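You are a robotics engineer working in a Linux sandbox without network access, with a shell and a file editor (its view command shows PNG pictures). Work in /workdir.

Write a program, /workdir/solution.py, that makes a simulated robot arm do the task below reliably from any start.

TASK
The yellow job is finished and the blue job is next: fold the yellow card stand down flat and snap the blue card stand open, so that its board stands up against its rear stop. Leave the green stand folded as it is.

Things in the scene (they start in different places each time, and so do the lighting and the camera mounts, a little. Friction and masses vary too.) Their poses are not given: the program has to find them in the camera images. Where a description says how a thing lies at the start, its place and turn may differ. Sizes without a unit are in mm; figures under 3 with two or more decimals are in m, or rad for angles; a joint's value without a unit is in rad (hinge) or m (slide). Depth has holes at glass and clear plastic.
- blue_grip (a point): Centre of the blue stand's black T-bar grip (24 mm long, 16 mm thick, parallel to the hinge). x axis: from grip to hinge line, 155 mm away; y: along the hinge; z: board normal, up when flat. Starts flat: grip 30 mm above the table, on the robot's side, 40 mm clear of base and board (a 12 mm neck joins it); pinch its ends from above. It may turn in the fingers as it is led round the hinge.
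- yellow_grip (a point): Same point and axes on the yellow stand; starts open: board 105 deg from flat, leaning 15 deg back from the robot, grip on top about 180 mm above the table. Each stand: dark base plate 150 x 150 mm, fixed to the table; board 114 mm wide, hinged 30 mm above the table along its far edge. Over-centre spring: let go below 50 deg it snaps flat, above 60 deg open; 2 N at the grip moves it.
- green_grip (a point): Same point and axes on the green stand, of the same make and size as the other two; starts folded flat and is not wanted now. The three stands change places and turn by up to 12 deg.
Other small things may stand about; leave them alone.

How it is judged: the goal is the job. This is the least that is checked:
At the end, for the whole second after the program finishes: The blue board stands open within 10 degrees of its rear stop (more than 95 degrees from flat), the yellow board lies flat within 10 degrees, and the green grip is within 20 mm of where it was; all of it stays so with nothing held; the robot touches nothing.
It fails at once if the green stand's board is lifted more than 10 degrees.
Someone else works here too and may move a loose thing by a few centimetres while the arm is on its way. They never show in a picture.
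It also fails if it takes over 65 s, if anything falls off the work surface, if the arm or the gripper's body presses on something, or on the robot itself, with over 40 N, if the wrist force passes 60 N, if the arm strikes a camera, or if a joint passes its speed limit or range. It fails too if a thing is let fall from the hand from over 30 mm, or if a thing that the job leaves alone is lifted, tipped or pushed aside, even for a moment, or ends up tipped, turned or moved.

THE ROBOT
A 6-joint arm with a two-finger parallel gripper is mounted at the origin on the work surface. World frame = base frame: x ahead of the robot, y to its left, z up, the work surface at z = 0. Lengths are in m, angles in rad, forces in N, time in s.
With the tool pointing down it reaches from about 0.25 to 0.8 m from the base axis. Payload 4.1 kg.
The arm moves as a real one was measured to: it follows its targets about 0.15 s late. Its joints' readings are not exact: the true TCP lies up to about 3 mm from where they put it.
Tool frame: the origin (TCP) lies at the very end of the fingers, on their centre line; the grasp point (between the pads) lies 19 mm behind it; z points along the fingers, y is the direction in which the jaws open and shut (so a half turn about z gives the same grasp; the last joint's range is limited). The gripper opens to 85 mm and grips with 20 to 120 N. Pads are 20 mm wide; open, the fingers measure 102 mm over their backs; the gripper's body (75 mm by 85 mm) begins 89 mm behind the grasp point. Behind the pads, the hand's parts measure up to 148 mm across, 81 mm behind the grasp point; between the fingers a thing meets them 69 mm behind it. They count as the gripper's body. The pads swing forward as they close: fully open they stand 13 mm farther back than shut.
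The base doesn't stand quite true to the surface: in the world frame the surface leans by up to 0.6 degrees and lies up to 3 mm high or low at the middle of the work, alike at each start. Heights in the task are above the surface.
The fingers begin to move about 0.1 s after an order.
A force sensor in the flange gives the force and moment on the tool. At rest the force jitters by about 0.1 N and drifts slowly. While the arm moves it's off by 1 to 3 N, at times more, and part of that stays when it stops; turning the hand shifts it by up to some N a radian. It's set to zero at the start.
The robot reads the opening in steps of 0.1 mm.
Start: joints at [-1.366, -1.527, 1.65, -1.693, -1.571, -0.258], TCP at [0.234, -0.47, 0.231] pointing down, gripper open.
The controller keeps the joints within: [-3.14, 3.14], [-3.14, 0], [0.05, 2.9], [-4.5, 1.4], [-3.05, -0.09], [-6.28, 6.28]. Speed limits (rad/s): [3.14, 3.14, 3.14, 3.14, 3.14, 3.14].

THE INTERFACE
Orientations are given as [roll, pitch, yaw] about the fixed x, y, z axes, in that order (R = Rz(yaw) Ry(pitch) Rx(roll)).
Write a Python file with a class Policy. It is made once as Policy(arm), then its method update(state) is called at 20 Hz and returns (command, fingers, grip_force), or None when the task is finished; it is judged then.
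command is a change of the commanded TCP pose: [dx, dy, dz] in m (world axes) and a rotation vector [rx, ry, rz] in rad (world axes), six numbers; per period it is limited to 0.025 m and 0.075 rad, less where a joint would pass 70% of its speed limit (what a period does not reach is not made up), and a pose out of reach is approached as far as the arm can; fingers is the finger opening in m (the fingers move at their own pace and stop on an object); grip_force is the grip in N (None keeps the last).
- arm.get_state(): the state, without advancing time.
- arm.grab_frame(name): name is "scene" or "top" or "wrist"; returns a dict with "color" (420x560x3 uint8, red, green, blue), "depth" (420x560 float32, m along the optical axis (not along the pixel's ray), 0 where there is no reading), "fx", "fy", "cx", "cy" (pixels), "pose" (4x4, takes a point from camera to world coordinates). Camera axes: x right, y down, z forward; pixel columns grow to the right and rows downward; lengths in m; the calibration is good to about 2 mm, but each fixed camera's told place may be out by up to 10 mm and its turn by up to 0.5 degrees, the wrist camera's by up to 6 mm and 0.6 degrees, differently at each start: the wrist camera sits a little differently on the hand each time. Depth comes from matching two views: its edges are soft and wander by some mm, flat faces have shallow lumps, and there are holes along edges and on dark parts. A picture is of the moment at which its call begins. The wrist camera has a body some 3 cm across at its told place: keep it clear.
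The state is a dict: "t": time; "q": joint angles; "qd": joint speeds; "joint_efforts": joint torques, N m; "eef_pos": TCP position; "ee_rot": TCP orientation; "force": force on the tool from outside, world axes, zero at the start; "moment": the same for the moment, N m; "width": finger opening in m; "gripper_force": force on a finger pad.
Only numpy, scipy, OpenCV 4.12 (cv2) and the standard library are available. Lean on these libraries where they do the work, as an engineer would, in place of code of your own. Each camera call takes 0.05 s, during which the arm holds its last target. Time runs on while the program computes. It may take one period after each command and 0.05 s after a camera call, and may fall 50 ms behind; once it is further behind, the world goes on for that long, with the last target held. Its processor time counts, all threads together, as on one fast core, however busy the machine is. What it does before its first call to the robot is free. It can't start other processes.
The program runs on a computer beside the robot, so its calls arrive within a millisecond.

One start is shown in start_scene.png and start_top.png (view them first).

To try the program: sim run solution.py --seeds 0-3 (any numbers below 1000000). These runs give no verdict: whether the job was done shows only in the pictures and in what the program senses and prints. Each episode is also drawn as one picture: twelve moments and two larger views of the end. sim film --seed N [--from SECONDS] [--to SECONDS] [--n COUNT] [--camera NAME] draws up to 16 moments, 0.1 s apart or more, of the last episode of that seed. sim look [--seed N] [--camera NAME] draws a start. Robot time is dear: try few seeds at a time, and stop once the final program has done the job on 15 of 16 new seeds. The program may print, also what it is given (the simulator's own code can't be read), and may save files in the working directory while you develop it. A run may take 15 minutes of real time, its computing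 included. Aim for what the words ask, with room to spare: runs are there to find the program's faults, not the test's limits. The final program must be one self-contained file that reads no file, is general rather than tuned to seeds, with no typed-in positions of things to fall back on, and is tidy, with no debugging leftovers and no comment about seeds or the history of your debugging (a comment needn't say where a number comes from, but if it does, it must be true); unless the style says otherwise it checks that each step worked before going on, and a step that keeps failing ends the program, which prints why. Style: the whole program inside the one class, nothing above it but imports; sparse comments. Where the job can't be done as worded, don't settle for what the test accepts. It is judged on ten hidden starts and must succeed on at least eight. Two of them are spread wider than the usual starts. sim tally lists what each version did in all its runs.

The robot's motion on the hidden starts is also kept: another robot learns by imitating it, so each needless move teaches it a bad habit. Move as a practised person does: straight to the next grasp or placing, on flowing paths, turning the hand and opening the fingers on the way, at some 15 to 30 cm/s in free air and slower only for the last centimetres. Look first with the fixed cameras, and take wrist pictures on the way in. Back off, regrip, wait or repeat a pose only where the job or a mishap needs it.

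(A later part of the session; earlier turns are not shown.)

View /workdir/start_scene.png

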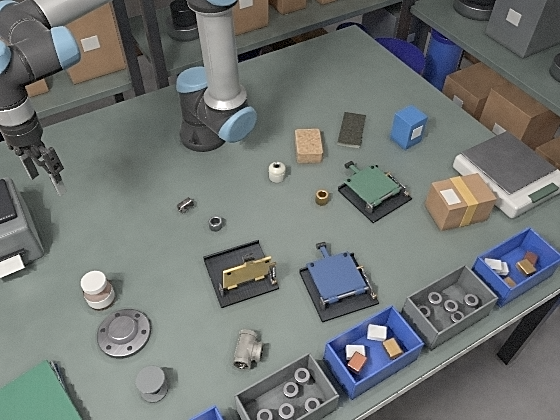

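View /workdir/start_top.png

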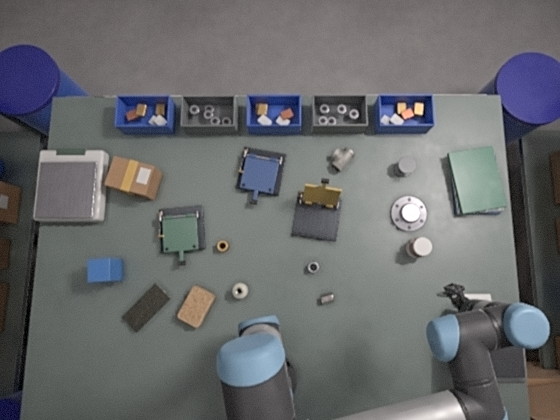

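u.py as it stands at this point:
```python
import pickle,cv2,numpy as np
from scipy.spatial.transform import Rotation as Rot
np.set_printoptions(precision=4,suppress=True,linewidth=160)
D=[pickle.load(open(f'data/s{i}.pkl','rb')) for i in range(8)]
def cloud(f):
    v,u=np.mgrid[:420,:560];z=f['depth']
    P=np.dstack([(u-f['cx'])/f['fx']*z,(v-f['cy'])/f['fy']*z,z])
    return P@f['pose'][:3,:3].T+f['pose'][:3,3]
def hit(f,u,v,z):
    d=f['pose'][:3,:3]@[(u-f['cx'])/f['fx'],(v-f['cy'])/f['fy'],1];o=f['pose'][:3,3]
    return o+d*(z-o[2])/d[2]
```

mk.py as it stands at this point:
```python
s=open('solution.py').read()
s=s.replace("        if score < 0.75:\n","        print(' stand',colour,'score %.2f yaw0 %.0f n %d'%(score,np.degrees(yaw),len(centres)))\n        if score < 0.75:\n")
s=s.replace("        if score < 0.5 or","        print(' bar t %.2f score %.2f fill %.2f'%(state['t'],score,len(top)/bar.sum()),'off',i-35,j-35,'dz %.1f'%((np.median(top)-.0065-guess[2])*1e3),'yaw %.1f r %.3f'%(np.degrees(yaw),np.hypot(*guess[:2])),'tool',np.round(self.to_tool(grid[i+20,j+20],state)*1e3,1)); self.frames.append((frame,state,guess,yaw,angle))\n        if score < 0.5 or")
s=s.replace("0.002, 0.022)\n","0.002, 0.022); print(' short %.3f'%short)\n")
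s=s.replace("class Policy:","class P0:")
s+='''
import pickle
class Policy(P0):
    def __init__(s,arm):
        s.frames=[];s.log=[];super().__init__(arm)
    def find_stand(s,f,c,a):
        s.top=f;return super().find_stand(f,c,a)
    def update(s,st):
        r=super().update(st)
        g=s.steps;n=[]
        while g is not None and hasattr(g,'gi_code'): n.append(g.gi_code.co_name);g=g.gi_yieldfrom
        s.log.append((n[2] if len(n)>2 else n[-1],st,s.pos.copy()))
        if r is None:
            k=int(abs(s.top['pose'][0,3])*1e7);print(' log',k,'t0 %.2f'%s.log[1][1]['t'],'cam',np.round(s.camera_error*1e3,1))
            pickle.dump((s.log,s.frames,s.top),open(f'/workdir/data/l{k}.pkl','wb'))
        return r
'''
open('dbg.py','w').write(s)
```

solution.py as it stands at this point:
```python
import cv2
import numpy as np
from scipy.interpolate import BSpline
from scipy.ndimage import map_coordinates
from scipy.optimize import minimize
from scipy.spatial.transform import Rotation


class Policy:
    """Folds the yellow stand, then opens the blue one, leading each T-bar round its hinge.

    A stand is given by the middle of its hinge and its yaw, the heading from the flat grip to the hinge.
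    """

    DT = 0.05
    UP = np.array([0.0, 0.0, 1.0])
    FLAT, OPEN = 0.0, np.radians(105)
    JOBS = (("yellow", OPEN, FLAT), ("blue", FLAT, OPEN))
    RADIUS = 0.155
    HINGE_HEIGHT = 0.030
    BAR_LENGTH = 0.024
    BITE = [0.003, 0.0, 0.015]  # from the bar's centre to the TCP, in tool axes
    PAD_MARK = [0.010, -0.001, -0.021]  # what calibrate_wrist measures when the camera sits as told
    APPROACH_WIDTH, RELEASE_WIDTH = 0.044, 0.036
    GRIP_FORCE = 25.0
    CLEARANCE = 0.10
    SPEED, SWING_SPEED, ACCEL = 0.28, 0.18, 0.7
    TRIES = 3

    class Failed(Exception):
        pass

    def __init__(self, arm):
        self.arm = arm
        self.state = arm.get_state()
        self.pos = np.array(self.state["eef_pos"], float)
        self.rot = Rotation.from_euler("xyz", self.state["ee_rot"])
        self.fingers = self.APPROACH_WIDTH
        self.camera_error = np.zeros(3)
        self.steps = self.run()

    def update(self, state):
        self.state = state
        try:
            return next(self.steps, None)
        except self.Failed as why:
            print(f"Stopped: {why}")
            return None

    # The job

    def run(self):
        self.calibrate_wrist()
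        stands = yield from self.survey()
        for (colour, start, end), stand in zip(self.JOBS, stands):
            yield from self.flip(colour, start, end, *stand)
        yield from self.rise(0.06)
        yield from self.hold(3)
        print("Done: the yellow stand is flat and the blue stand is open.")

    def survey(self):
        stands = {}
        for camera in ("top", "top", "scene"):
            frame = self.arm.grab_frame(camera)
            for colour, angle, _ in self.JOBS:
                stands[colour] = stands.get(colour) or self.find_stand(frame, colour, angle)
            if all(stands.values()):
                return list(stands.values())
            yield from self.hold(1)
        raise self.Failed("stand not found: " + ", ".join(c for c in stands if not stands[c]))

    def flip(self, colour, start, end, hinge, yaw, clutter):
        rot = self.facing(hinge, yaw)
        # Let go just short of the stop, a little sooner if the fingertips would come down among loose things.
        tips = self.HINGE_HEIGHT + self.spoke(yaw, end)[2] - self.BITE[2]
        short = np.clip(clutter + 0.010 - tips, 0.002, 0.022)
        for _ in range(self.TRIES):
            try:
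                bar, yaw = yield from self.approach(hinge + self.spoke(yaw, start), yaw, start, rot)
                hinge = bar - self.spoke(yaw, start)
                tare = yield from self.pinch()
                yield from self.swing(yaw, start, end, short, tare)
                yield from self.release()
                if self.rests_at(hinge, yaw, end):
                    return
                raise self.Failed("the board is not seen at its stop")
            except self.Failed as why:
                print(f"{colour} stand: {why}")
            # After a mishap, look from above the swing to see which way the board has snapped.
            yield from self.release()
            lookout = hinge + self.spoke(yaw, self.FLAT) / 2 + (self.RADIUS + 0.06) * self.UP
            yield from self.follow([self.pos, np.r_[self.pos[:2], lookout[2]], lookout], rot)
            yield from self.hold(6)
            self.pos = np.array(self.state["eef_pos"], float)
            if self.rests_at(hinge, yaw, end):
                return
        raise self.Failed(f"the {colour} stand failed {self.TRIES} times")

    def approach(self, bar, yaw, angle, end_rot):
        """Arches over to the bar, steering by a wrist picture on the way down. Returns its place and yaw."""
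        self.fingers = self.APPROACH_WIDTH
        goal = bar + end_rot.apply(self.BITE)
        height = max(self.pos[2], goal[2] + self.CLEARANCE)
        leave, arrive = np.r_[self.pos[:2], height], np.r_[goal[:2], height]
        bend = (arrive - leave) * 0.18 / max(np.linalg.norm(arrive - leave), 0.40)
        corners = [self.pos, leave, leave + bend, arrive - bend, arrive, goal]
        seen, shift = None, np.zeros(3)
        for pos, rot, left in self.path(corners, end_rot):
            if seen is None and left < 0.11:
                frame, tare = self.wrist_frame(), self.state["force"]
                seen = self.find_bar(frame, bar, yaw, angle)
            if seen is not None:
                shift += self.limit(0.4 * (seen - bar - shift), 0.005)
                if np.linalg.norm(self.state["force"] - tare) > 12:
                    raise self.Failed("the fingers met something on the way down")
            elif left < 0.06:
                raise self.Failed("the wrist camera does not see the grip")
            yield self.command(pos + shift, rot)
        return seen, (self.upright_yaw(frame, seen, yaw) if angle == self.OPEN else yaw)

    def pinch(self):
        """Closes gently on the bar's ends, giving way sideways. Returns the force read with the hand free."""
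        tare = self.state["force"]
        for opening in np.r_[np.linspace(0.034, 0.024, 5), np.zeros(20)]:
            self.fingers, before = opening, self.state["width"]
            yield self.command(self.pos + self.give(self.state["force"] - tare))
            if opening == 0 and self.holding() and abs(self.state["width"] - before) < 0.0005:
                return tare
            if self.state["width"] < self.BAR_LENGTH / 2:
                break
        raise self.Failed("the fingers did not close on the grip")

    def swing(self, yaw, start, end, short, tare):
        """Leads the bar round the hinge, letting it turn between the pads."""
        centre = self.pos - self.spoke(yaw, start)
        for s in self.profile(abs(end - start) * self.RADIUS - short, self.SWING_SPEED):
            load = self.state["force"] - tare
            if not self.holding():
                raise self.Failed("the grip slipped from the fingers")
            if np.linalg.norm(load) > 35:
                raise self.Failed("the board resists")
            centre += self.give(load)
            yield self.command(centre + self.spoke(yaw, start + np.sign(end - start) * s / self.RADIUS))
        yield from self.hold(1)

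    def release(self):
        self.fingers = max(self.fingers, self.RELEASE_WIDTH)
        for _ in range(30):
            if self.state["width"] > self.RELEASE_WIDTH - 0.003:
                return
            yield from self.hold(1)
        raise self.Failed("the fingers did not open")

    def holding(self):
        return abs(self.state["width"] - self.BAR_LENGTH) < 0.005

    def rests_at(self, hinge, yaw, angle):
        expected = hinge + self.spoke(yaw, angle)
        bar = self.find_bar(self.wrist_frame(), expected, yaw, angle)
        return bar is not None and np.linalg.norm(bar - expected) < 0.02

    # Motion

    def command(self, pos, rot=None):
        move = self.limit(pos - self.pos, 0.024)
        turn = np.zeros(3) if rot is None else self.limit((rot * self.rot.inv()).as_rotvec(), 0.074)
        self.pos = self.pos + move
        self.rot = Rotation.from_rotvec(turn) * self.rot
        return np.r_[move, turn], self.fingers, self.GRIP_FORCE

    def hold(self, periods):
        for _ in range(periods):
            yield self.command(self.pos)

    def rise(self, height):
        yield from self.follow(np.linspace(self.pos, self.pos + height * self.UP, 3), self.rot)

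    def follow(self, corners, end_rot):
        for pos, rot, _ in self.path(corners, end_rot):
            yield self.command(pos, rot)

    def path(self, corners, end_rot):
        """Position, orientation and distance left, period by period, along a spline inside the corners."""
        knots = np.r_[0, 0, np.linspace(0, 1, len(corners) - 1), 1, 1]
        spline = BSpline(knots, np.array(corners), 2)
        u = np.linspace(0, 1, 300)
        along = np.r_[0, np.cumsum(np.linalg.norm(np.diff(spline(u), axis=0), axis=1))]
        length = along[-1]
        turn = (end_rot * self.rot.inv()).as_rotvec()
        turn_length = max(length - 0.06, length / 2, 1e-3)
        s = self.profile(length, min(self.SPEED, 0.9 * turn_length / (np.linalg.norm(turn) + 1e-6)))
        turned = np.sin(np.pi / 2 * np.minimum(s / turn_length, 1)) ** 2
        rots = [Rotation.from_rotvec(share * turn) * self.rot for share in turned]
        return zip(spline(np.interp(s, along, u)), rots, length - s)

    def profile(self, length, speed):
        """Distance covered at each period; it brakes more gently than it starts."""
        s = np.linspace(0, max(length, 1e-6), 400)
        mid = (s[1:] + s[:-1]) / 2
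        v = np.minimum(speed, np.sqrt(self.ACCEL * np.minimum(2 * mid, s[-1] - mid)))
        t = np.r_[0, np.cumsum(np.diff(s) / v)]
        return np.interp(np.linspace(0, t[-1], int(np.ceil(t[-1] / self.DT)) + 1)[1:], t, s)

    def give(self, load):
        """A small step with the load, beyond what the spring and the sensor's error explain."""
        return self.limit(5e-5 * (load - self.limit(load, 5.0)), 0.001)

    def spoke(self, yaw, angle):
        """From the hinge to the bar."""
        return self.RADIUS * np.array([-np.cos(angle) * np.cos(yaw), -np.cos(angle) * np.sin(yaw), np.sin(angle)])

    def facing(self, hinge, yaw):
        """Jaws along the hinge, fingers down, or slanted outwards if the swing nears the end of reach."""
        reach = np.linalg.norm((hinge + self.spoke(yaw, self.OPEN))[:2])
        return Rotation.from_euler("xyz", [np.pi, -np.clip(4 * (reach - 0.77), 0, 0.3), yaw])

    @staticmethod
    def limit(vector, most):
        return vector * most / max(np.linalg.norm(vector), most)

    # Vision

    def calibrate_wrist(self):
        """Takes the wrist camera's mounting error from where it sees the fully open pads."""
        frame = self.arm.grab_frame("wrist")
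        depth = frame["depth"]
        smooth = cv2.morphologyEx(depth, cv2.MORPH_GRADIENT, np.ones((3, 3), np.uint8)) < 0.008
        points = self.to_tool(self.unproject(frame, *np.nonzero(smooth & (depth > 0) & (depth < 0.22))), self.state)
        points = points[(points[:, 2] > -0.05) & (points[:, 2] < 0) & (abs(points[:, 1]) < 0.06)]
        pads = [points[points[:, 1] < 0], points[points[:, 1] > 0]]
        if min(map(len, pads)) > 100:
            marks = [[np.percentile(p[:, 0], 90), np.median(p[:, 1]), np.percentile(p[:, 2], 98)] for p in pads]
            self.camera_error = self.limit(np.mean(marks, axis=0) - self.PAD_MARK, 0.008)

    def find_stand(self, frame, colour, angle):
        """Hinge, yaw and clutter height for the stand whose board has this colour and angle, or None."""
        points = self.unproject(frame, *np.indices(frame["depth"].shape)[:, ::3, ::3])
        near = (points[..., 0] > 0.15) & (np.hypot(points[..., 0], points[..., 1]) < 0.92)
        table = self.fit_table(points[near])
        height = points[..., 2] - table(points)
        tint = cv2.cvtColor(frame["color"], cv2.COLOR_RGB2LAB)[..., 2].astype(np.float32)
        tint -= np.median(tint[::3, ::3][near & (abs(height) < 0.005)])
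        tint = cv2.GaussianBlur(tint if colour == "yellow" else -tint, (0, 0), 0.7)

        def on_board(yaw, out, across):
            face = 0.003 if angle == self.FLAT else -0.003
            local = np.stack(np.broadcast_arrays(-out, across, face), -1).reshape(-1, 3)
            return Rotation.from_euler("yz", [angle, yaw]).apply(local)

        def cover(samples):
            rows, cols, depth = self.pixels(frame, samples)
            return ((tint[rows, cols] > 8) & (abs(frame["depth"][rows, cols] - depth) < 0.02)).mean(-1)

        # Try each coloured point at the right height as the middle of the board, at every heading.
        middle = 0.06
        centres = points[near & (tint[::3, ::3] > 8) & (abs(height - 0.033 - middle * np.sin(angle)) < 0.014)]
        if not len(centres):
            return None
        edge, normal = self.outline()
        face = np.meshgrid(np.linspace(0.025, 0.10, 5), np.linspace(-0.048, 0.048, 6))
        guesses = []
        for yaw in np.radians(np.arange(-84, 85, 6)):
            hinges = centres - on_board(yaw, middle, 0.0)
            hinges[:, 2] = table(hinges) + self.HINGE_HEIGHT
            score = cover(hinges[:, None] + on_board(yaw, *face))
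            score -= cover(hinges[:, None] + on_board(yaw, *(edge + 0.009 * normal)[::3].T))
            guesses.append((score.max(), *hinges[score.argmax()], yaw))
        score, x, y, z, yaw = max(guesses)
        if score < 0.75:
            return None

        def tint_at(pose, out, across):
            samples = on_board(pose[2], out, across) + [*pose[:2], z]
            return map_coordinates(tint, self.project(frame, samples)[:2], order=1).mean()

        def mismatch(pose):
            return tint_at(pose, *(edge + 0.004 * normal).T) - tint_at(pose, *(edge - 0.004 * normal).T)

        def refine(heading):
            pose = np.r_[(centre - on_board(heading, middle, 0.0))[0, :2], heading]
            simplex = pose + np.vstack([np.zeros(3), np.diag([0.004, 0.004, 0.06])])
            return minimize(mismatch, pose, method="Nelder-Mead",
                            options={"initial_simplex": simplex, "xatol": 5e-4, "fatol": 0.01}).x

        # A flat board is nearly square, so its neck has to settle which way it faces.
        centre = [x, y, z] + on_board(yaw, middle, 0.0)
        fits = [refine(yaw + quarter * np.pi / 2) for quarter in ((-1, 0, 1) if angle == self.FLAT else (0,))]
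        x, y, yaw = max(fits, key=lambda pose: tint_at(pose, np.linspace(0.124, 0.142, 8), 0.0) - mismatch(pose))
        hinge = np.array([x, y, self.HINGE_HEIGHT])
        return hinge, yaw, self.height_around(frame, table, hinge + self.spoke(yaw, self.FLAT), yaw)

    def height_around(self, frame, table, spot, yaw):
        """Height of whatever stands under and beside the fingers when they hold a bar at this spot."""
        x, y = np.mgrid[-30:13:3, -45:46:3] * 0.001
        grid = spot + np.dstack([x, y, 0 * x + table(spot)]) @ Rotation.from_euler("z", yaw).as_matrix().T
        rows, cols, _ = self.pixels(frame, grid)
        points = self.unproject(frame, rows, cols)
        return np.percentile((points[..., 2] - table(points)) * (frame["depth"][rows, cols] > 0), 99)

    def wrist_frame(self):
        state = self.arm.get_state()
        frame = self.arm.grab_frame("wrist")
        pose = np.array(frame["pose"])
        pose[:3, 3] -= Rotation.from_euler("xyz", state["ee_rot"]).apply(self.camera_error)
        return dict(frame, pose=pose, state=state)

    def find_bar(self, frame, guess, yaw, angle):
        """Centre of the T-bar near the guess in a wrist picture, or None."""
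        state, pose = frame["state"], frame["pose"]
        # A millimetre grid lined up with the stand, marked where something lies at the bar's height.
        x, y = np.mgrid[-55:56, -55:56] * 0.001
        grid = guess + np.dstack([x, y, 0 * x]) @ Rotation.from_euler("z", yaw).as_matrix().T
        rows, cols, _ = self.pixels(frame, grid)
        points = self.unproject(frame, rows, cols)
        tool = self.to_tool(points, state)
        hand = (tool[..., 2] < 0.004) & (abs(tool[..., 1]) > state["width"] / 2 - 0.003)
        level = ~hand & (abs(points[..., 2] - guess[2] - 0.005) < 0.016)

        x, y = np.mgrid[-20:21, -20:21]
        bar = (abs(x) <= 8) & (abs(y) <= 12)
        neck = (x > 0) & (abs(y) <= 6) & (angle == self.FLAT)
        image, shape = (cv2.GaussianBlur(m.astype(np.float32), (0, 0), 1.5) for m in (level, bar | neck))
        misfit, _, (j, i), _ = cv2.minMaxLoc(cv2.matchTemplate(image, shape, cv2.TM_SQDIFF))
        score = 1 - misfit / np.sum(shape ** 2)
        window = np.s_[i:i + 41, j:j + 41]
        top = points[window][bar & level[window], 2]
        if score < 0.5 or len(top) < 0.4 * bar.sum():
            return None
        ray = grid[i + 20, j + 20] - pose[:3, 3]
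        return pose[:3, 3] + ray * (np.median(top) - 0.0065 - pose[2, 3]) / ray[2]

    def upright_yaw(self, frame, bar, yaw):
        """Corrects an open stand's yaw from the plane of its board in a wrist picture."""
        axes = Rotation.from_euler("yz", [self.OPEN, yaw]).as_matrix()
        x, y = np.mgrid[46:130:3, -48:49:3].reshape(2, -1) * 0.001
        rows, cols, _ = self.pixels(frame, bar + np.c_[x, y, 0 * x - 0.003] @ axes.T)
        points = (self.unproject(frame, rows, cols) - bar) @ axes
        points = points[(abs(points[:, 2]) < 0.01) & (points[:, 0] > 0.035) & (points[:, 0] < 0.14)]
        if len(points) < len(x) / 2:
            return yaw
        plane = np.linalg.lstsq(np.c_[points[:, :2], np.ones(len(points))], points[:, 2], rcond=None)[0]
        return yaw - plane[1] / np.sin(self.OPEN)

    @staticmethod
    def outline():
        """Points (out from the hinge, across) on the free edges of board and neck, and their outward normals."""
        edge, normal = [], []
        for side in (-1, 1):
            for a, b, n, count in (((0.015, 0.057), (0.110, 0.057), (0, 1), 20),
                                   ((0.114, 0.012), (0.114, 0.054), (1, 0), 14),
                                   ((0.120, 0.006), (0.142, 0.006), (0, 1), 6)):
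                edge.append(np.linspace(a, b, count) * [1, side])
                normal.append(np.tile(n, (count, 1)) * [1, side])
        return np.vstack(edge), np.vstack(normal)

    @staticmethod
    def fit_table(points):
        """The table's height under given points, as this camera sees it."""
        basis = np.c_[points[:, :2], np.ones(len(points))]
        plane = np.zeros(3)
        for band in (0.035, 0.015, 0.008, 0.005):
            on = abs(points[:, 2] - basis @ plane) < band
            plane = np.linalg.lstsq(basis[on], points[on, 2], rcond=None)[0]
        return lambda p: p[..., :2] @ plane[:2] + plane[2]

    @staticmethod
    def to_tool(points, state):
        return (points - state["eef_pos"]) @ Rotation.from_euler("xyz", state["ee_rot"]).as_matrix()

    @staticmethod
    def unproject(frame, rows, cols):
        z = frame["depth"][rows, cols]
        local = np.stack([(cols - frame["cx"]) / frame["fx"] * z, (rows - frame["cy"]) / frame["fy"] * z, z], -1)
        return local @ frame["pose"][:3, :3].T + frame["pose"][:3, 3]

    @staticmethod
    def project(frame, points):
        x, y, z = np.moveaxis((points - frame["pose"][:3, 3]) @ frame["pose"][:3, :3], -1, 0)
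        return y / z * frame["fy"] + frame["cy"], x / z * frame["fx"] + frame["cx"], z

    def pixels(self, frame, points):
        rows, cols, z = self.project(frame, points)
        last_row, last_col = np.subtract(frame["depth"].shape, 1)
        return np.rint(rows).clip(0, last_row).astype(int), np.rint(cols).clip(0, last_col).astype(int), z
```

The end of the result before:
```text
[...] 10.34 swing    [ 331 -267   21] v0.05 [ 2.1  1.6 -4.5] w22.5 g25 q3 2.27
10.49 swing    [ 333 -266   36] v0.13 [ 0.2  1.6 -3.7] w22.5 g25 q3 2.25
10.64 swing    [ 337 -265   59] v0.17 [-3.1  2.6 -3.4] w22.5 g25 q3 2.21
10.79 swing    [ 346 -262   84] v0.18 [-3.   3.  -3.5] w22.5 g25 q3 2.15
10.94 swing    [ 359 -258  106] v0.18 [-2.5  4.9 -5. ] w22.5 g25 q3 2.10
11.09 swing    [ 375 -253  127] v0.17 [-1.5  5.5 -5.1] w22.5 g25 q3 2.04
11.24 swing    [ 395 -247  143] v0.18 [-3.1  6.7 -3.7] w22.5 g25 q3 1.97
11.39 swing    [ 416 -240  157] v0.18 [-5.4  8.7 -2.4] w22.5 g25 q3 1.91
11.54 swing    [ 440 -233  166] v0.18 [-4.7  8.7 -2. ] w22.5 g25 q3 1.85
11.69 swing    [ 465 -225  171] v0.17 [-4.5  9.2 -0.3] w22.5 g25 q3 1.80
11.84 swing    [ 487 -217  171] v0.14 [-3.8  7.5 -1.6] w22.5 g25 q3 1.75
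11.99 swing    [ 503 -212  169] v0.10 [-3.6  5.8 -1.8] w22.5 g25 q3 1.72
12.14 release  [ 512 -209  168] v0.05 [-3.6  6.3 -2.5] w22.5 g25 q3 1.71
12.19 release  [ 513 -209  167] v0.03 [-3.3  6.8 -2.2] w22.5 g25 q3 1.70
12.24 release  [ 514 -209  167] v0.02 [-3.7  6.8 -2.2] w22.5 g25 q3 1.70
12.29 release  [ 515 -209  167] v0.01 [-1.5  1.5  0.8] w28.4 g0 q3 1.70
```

```bash
cd /workdir; python - <<'E'
from u import *
L,F,_=pickle.load(open('data/l3306608.pkl','rb'))
cv2.imwrite('pics/z.png',cv2.resize(np.hstack([F[0][0]['color'],F[2][0]['color']])[...,::-1],None,fx=1.5,fy=1.5))
E
```

View /workdir/pics/z.png

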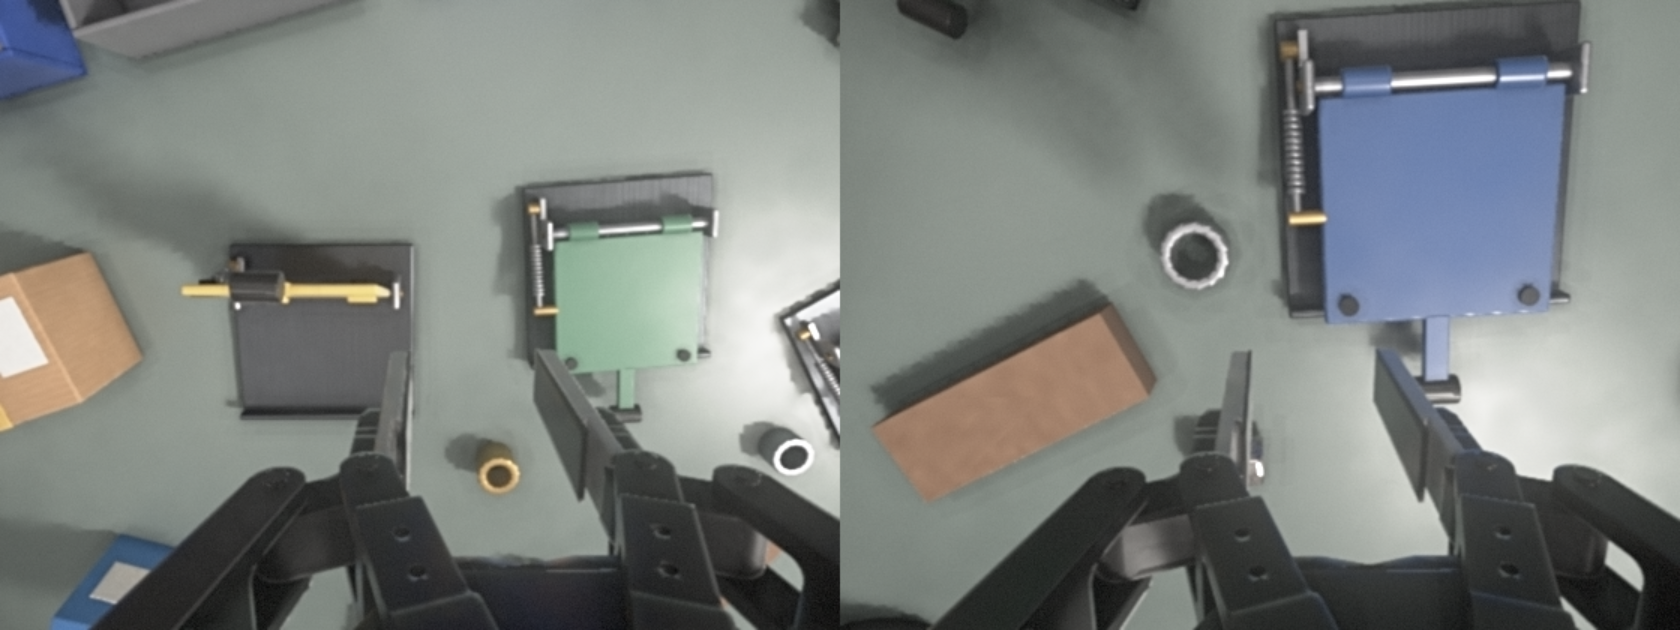

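```bash
cd /workdir; cat > ed.py <<'E'
s=open('solution.py').read()
a="        corners = [self.pos, leave, leave + bend, arrive - bend, arrive, goal]\n"
assert a in s
s=s.replace(a,'''        # Coming in from a little in front of the stand keeps the fingers from hiding the bar.
        ahead = np.array([np.cos(yaw), np.sin(yaw), 0.0])
        last_bend = bend + ahead * max(0.3 * np.linalg.norm(bend) - bend @ ahead, 0.0)
        corners = [self.pos, leave, leave + bend, arrive - last_bend, arrive, goal]
''')
open('solution.py','w').write(s)
E
python ed.py; python mk.py; sim run dbg.py --seeds 111
```

```text
seed 111: ran (14.79 s, 0.09 s of it while the program computed)
  peaks (forces smoothed over 0.04 s; joint_speed as a share of its limit): {'wrist_N': 14.74, 'joint_speed': 0.41}
  printed:
     stand yellow score 0.97 yaw0 -12 n 139
     stand blue score 1.00 yaw0 18 n 236
     short 0.002
     bar t 3.09 score 0.91 fill 0.81 off -14 15 dz 4.2 yaw -11.6 r 0.684 tool [  12.  -104.2   85. ]
     bar t 6.59 score 0.99 fill 0.96 off 3 8 dz -0.5 yaw -11.6 r 0.521 tool [ 0.1 -0.7 -9.9]
     short 0.002
     bar t 9.04 score 0.97 fill 0.95 off 7 10 dz 1.0 yaw 16.9 r 0.428 tool [32.8 76.8 85.6]
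     bar t 12.54 score 0.98 fill 0.94 off -3 2 dz 1.6 yaw 16.9 r 0.556 tool [ -2.2  -0.3 -14.2]
    Done: the yellow stand is flat and the blue stand is open.
     log 3306608 t0 0.24 cam [-1.2  1.9 -0.1]
seed 111 drawn, picture: /workdir/pics/film_41_111.png
1 run
```

```bash
cd /workdir; sim run solution.py --seeds 200-207 | grep -v -e drawn -e printed | sed 's/peaks.*limit)://' | tee o.txt; if [ $(grep -c Done o.txt) = 8 ] && ! grep -q 'stand:' o.txt; then sim run solution.py --seeds 208-215 | grep -v -e drawn -e printed | sed 's/peaks.*limit)://'; python - <<'E'
import cv2,glob,numpy as np
ims=[];df=[]
for s in range(200,216):
    im=cv2.imread(sorted(glob.glob(f'pics/film_*_{s}.png'))[-1])
    a,b=im[0:225,0:300],im[450:675,900:1200];ims.append(cv2.resize(b,None,fx=1.5,fy=1.5,interpolation=cv2.INTER_CUBIC))
    df.append(cv2.resize(cv2.addWeighted(cv2.absdiff(a,b),3,a,.2,0),None,fx=1.5,fy=1.5))
for n,l in(('z',ims),('d',df)): cv2.imwrite(f'pics/{n}.png',np.vstack([np.hstack(l[i:i+4]) for i in range(0,16,4)]))
E
fi
```

View /workdir/pics/z.png

View /workdir/pics/d.png

```text
seed 200: ran (13.02 s, 0.12 s of it while the program computed)
   {'wrist_N': 28.96, 'joint_speed': 0.41}
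    Done: the yellow stand is flat and the blue stand is open.
seed 201: ran (12.17 s, 0.12 s of it while the program computed)
   {'wrist_N': 10.25, 'joint_speed': 0.23}
    Done: the yellow stand is flat and the blue stand is open.
seed 202: ran (12.32 s, 0.12 s of it while the program computed)
   {'wrist_N': 9.08, 'joint_speed': 0.21}
    Done: the yellow stand is flat and the blue stand is open.
seed 203: ran (12.28 s, 0.13 s of it while the program computed)
   {'wrist_N': 10.18, 'joint_speed': 0.21}
    Done: the yellow stand is flat and the blue stand is open.
seed 204: ran (14.11 s, 0.11 s of it while the program computed)
   {'wrist_N': 14.39, 'joint_speed': 0.23}
    Done: the yellow stand is flat and the blue stand is open.
seed 205: ran (14.67 s, 0.12 s of it while the program computed)
   {'wrist_N': 7.74, 'joint_speed': 0.29}
    Done: the yellow stand is flat and the blue stand is open.
seed 206: ran (13.72 s, 0.12 s of it while the program computed)
   {'wrist_N': 9.78, 'joint_speed': 0.21}
    Done: the yellow stand is flat and the blue stand is open.
seed 207: ran (13.38 s, 0.13 s of it while the program computed)
   {'wrist_N': 7.79, 'joint_speed': 0.28}
    Done: the yellow stand is flat and the blue stand is open.
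8 run
seed 208: ran (12.73 s, 0.13 s of it while the program computed)
   {'wrist_N': 8.37, 'joint_speed': 0.19}
    Done: the yellow stand is flat and the blue stand is open.
seed 209: ran (13.58 s, 0.13 s of it while the program computed)
   {'wrist_N': 9.46, 'joint_speed': 0.21}
    Done: the yellow stand is flat and the blue stand is open.
seed 210: ran (13.57 s, 0.12 s of it while the program computed)
   {'wrist_N': 12.31, 'joint_speed': 0.26}
    Done: the yellow stand is flat and the blue stand is open.
seed 211: ran (13.58 s, 0.13 s of it while the program computed)
   {'wrist_N': 9.95, 'joint_speed': 0.41}
    Done: the yellow stand is flat and the blue stand is open.
seed 212: ran (12.51 s, 0.11 s of it while the program computed)
   {'wrist_N': 9.81, 'joint_speed': 0.23}
    Done: the yellow stand is flat and the blue stand is open.
seed 213: ran (14.66 s, 0.11 s of it while the program computed)
   {'wrist_N': 7.91, 'joint_speed': 0.28}
    Done: the yellow stand is flat and the blue stand is open.
seed 214: ran (13.22 s, 0.12 s of it while the program computed)
   {'wrist_N': 10.97, 'joint_speed': 0.32}
    Done: the yellow stand is flat and the blue stand is open.
seed 215: ran (12.87 s, 0.12 s of it while the program computed)
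   {'wrist_N': 15.22, 'joint_speed': 0.24}
    Done: the yellow stand is flat and the blue stand is open.
8 run
```

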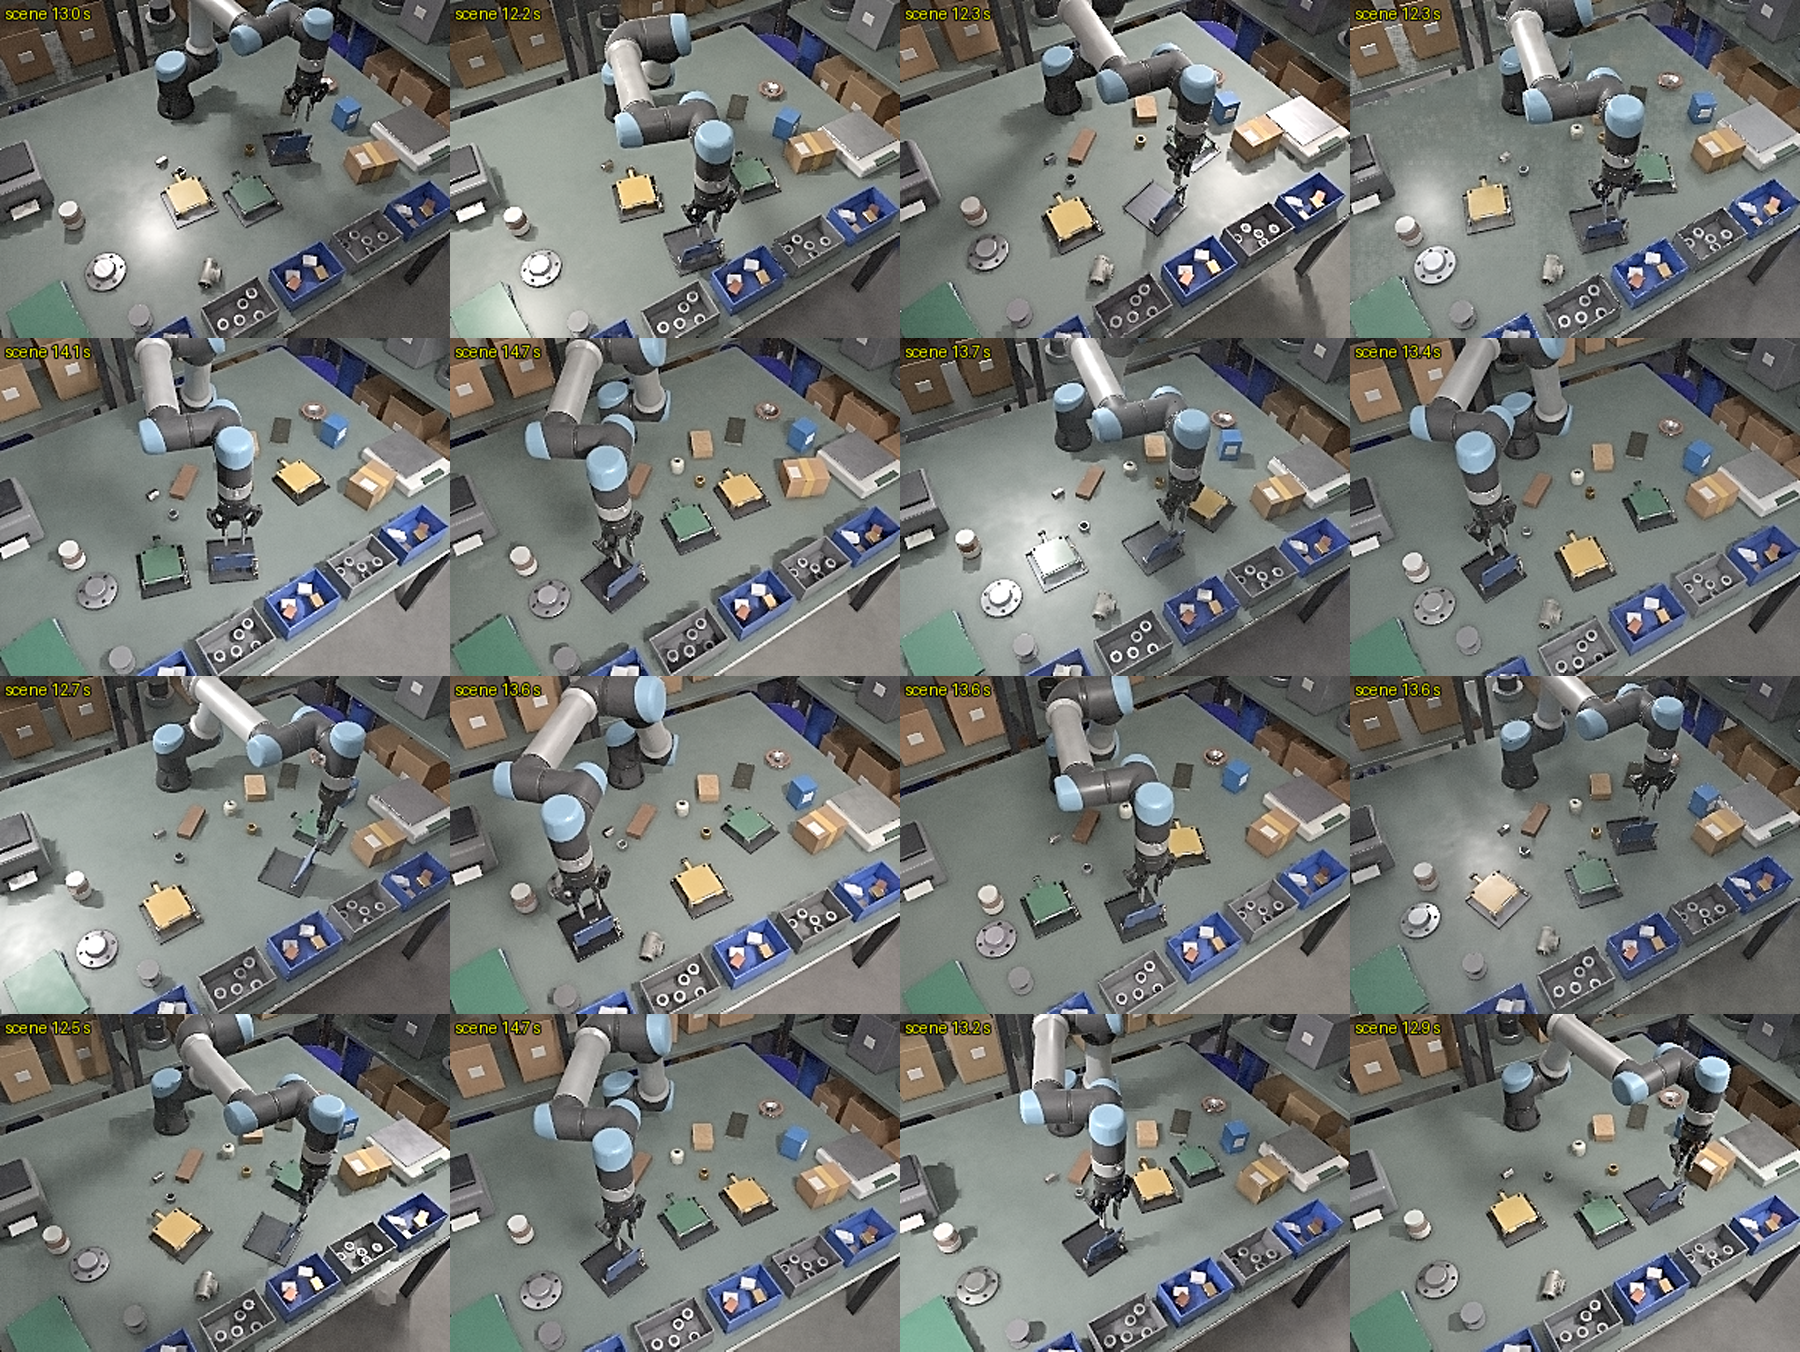

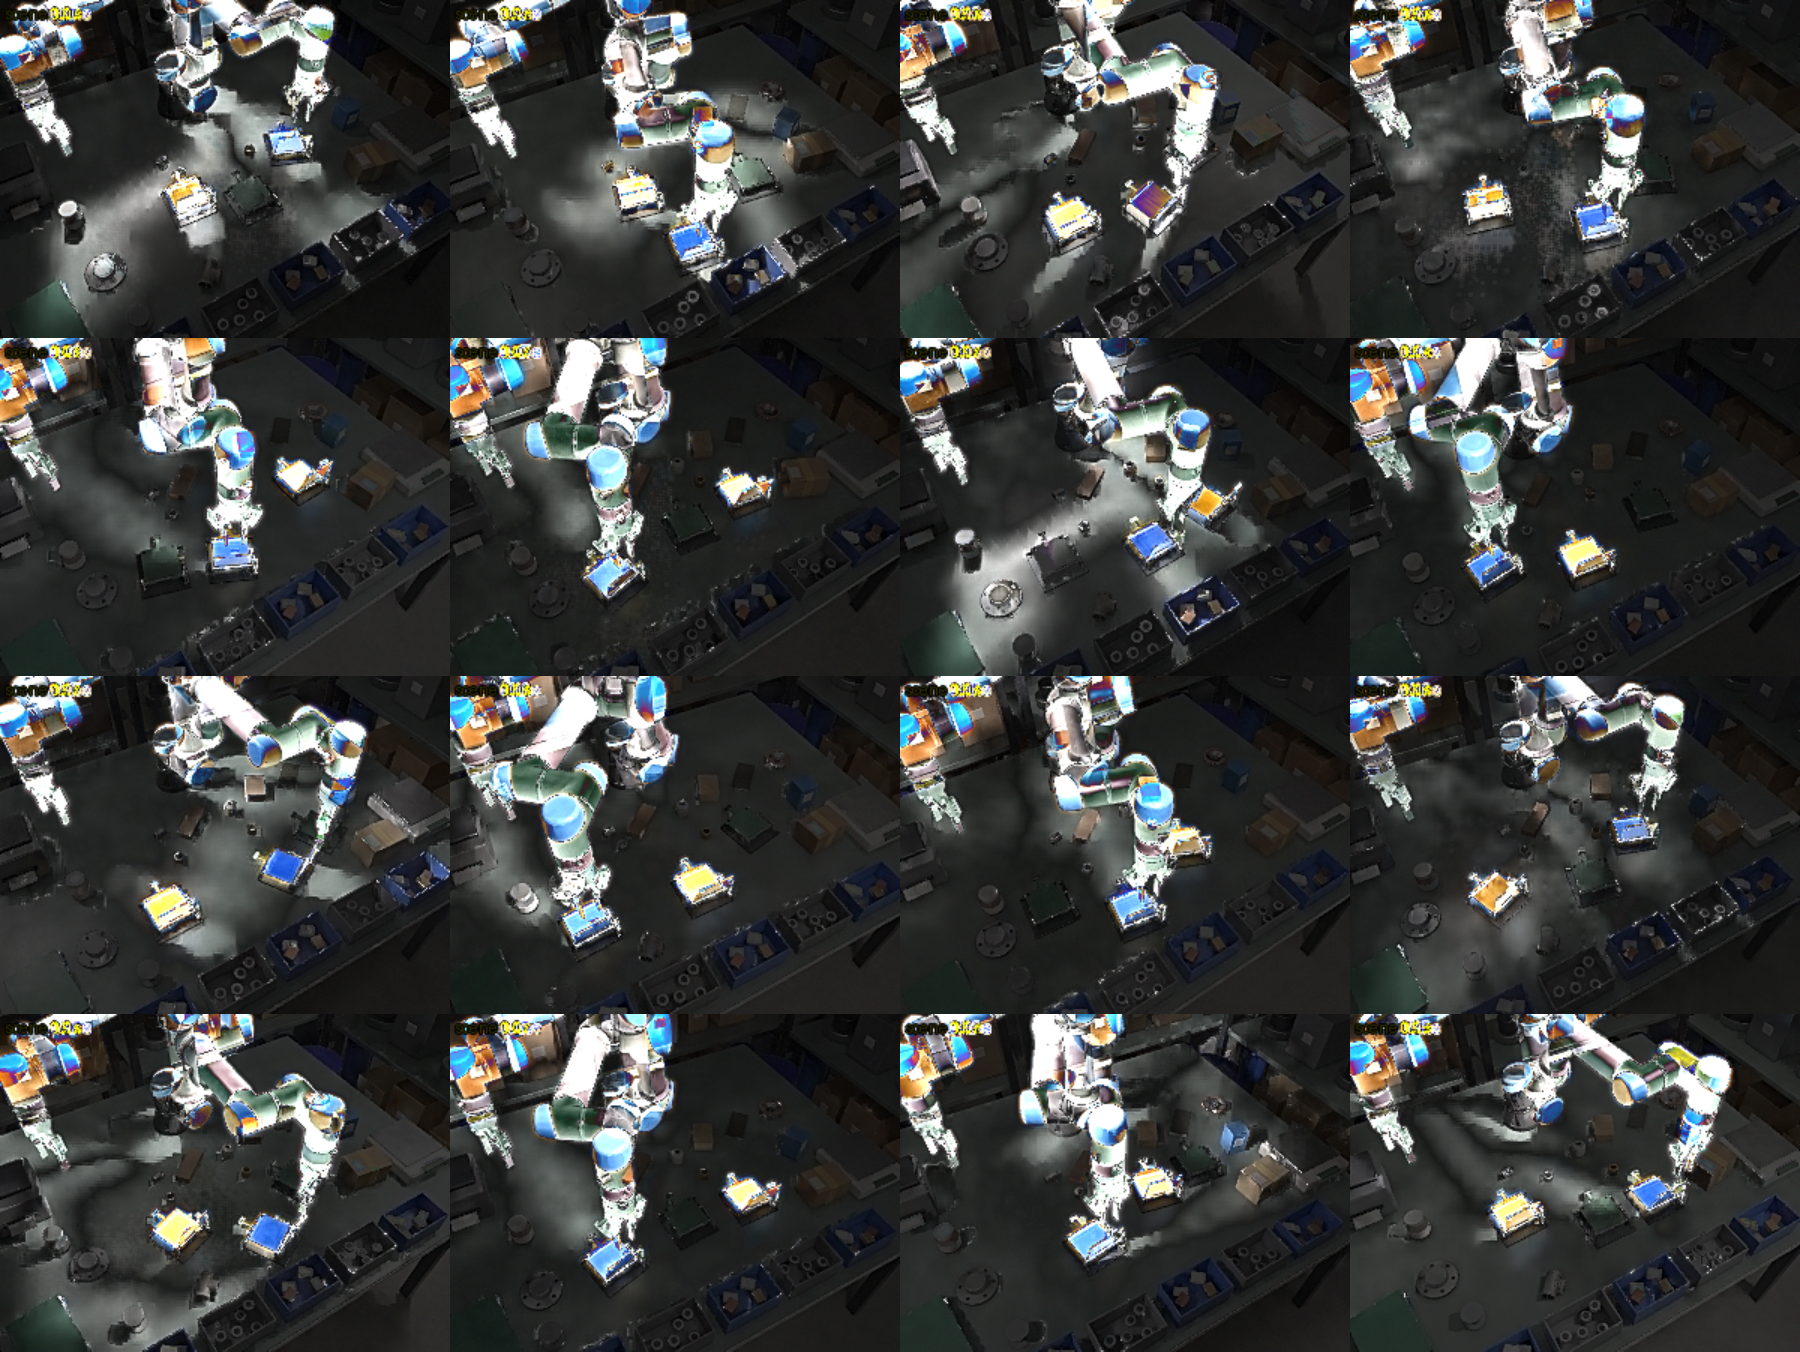

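```bash
cd /workdir; a=$(sim film --seed 200 --from 3.0 --to 9.0 --n 16 --camera wrist | grep -oP '/workdir\S+png'); cp $a pics/z.png; sim tally | tail -30; sed -n 165,375p solution.py | awk 'length>120' 
```

View /workdir/pics/z.png

```text
version 1, cap.py: 8 runs, on seeds 0-7; peak wrist force 0 N, highest fall 0 mm, largest shift of a thing to be left alone 0 mm
version 2, survey.py: 1 runs, on seeds 0; peak wrist force 1 N, highest fall 0 mm, largest shift of a thing to be left alone 0 mm
version 3, dbg.py: 1 runs, on seeds 0; peak wrist force 11 N, highest fall 0 mm, largest shift of a thing to be left alone 0 mm
version 4, dbg.py: 6 runs, on seeds 1-6; peak wrist force 14 N, highest fall 0 mm, largest shift of a thing to be left alone 0 mm
version 5, fault.py: 1 runs, on seeds 7; peak wrist force 26 N, highest fall 0 mm, largest shift of a thing to be left alone 0 mm
version 6, fault.py: 1 runs, on seeds 6; peak wrist force 1 N, highest fall 0 mm, largest shift of a thing to be left alone 0 mm
version 7, dbg.py: 3 runs, on seeds 4,8-9; peak wrist force 1 N, highest fall 0 mm, largest shift of a thing to be left alone 0 mm
version 8, fault.py: 1 runs, on seeds 6; peak wrist force 14 N, highest fall 0 mm, largest shift of a thing to be left alone 0 mm
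version 9, solution.py: 16 runs, on seeds 100-115; peak wrist force 26 N, highest fall 0 mm, largest shift of a thing to be left alone 0 mm
version 10, dbg.py: 2 runs, on seeds 109,111; peak wrist force 26 N, highest fall 0 mm, largest shift of a thing to be left alone 0 mm
version 11, dbg.py: 1 runs, on seeds 111; peak wrist force 15 N, highest fall 0 mm, largest shift of a thing to be left alone 0 mm
version 12, solution.py as it stands: 16 runs, on seeds 200-215; peak wrist force 29 N, highest fall 0 mm, largest shift of a thing to be left alone 0 mm
```

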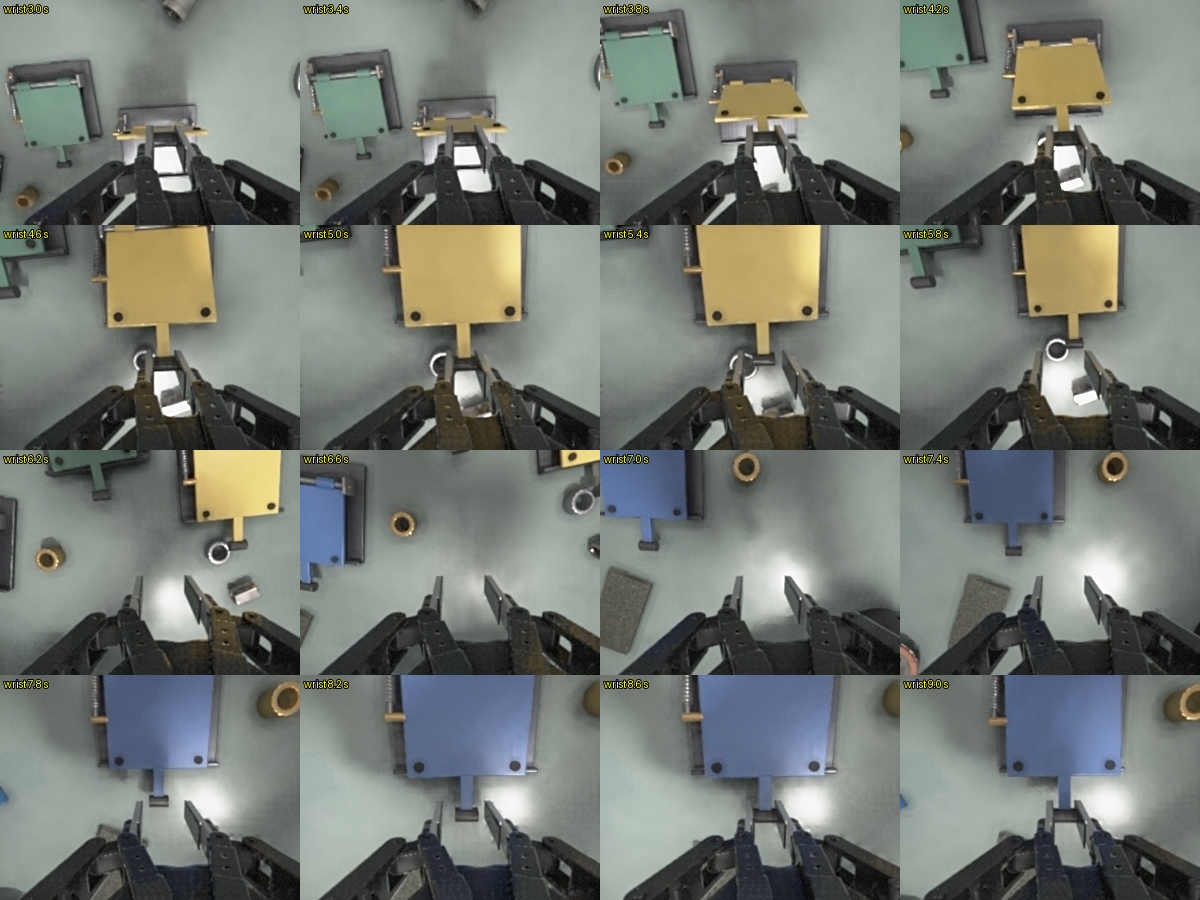

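```bash
cd /workdir; rm -rf cap.py cap.log v.py u.py survey.py mk.py dbg.py off.py lg.py clr.py fault.py ed.py q.py o.txt data __pycache__; grep -n "print\|open(" solution.py; ls
```

```text
47:            print(f"Stopped: {why}")
59:        print("Done: the yellow stand is flat and the blue stand is open.")
88:                print(f"{colour} stand: {why}")
pics
solution.py
start_scene.png
start_top.png
```

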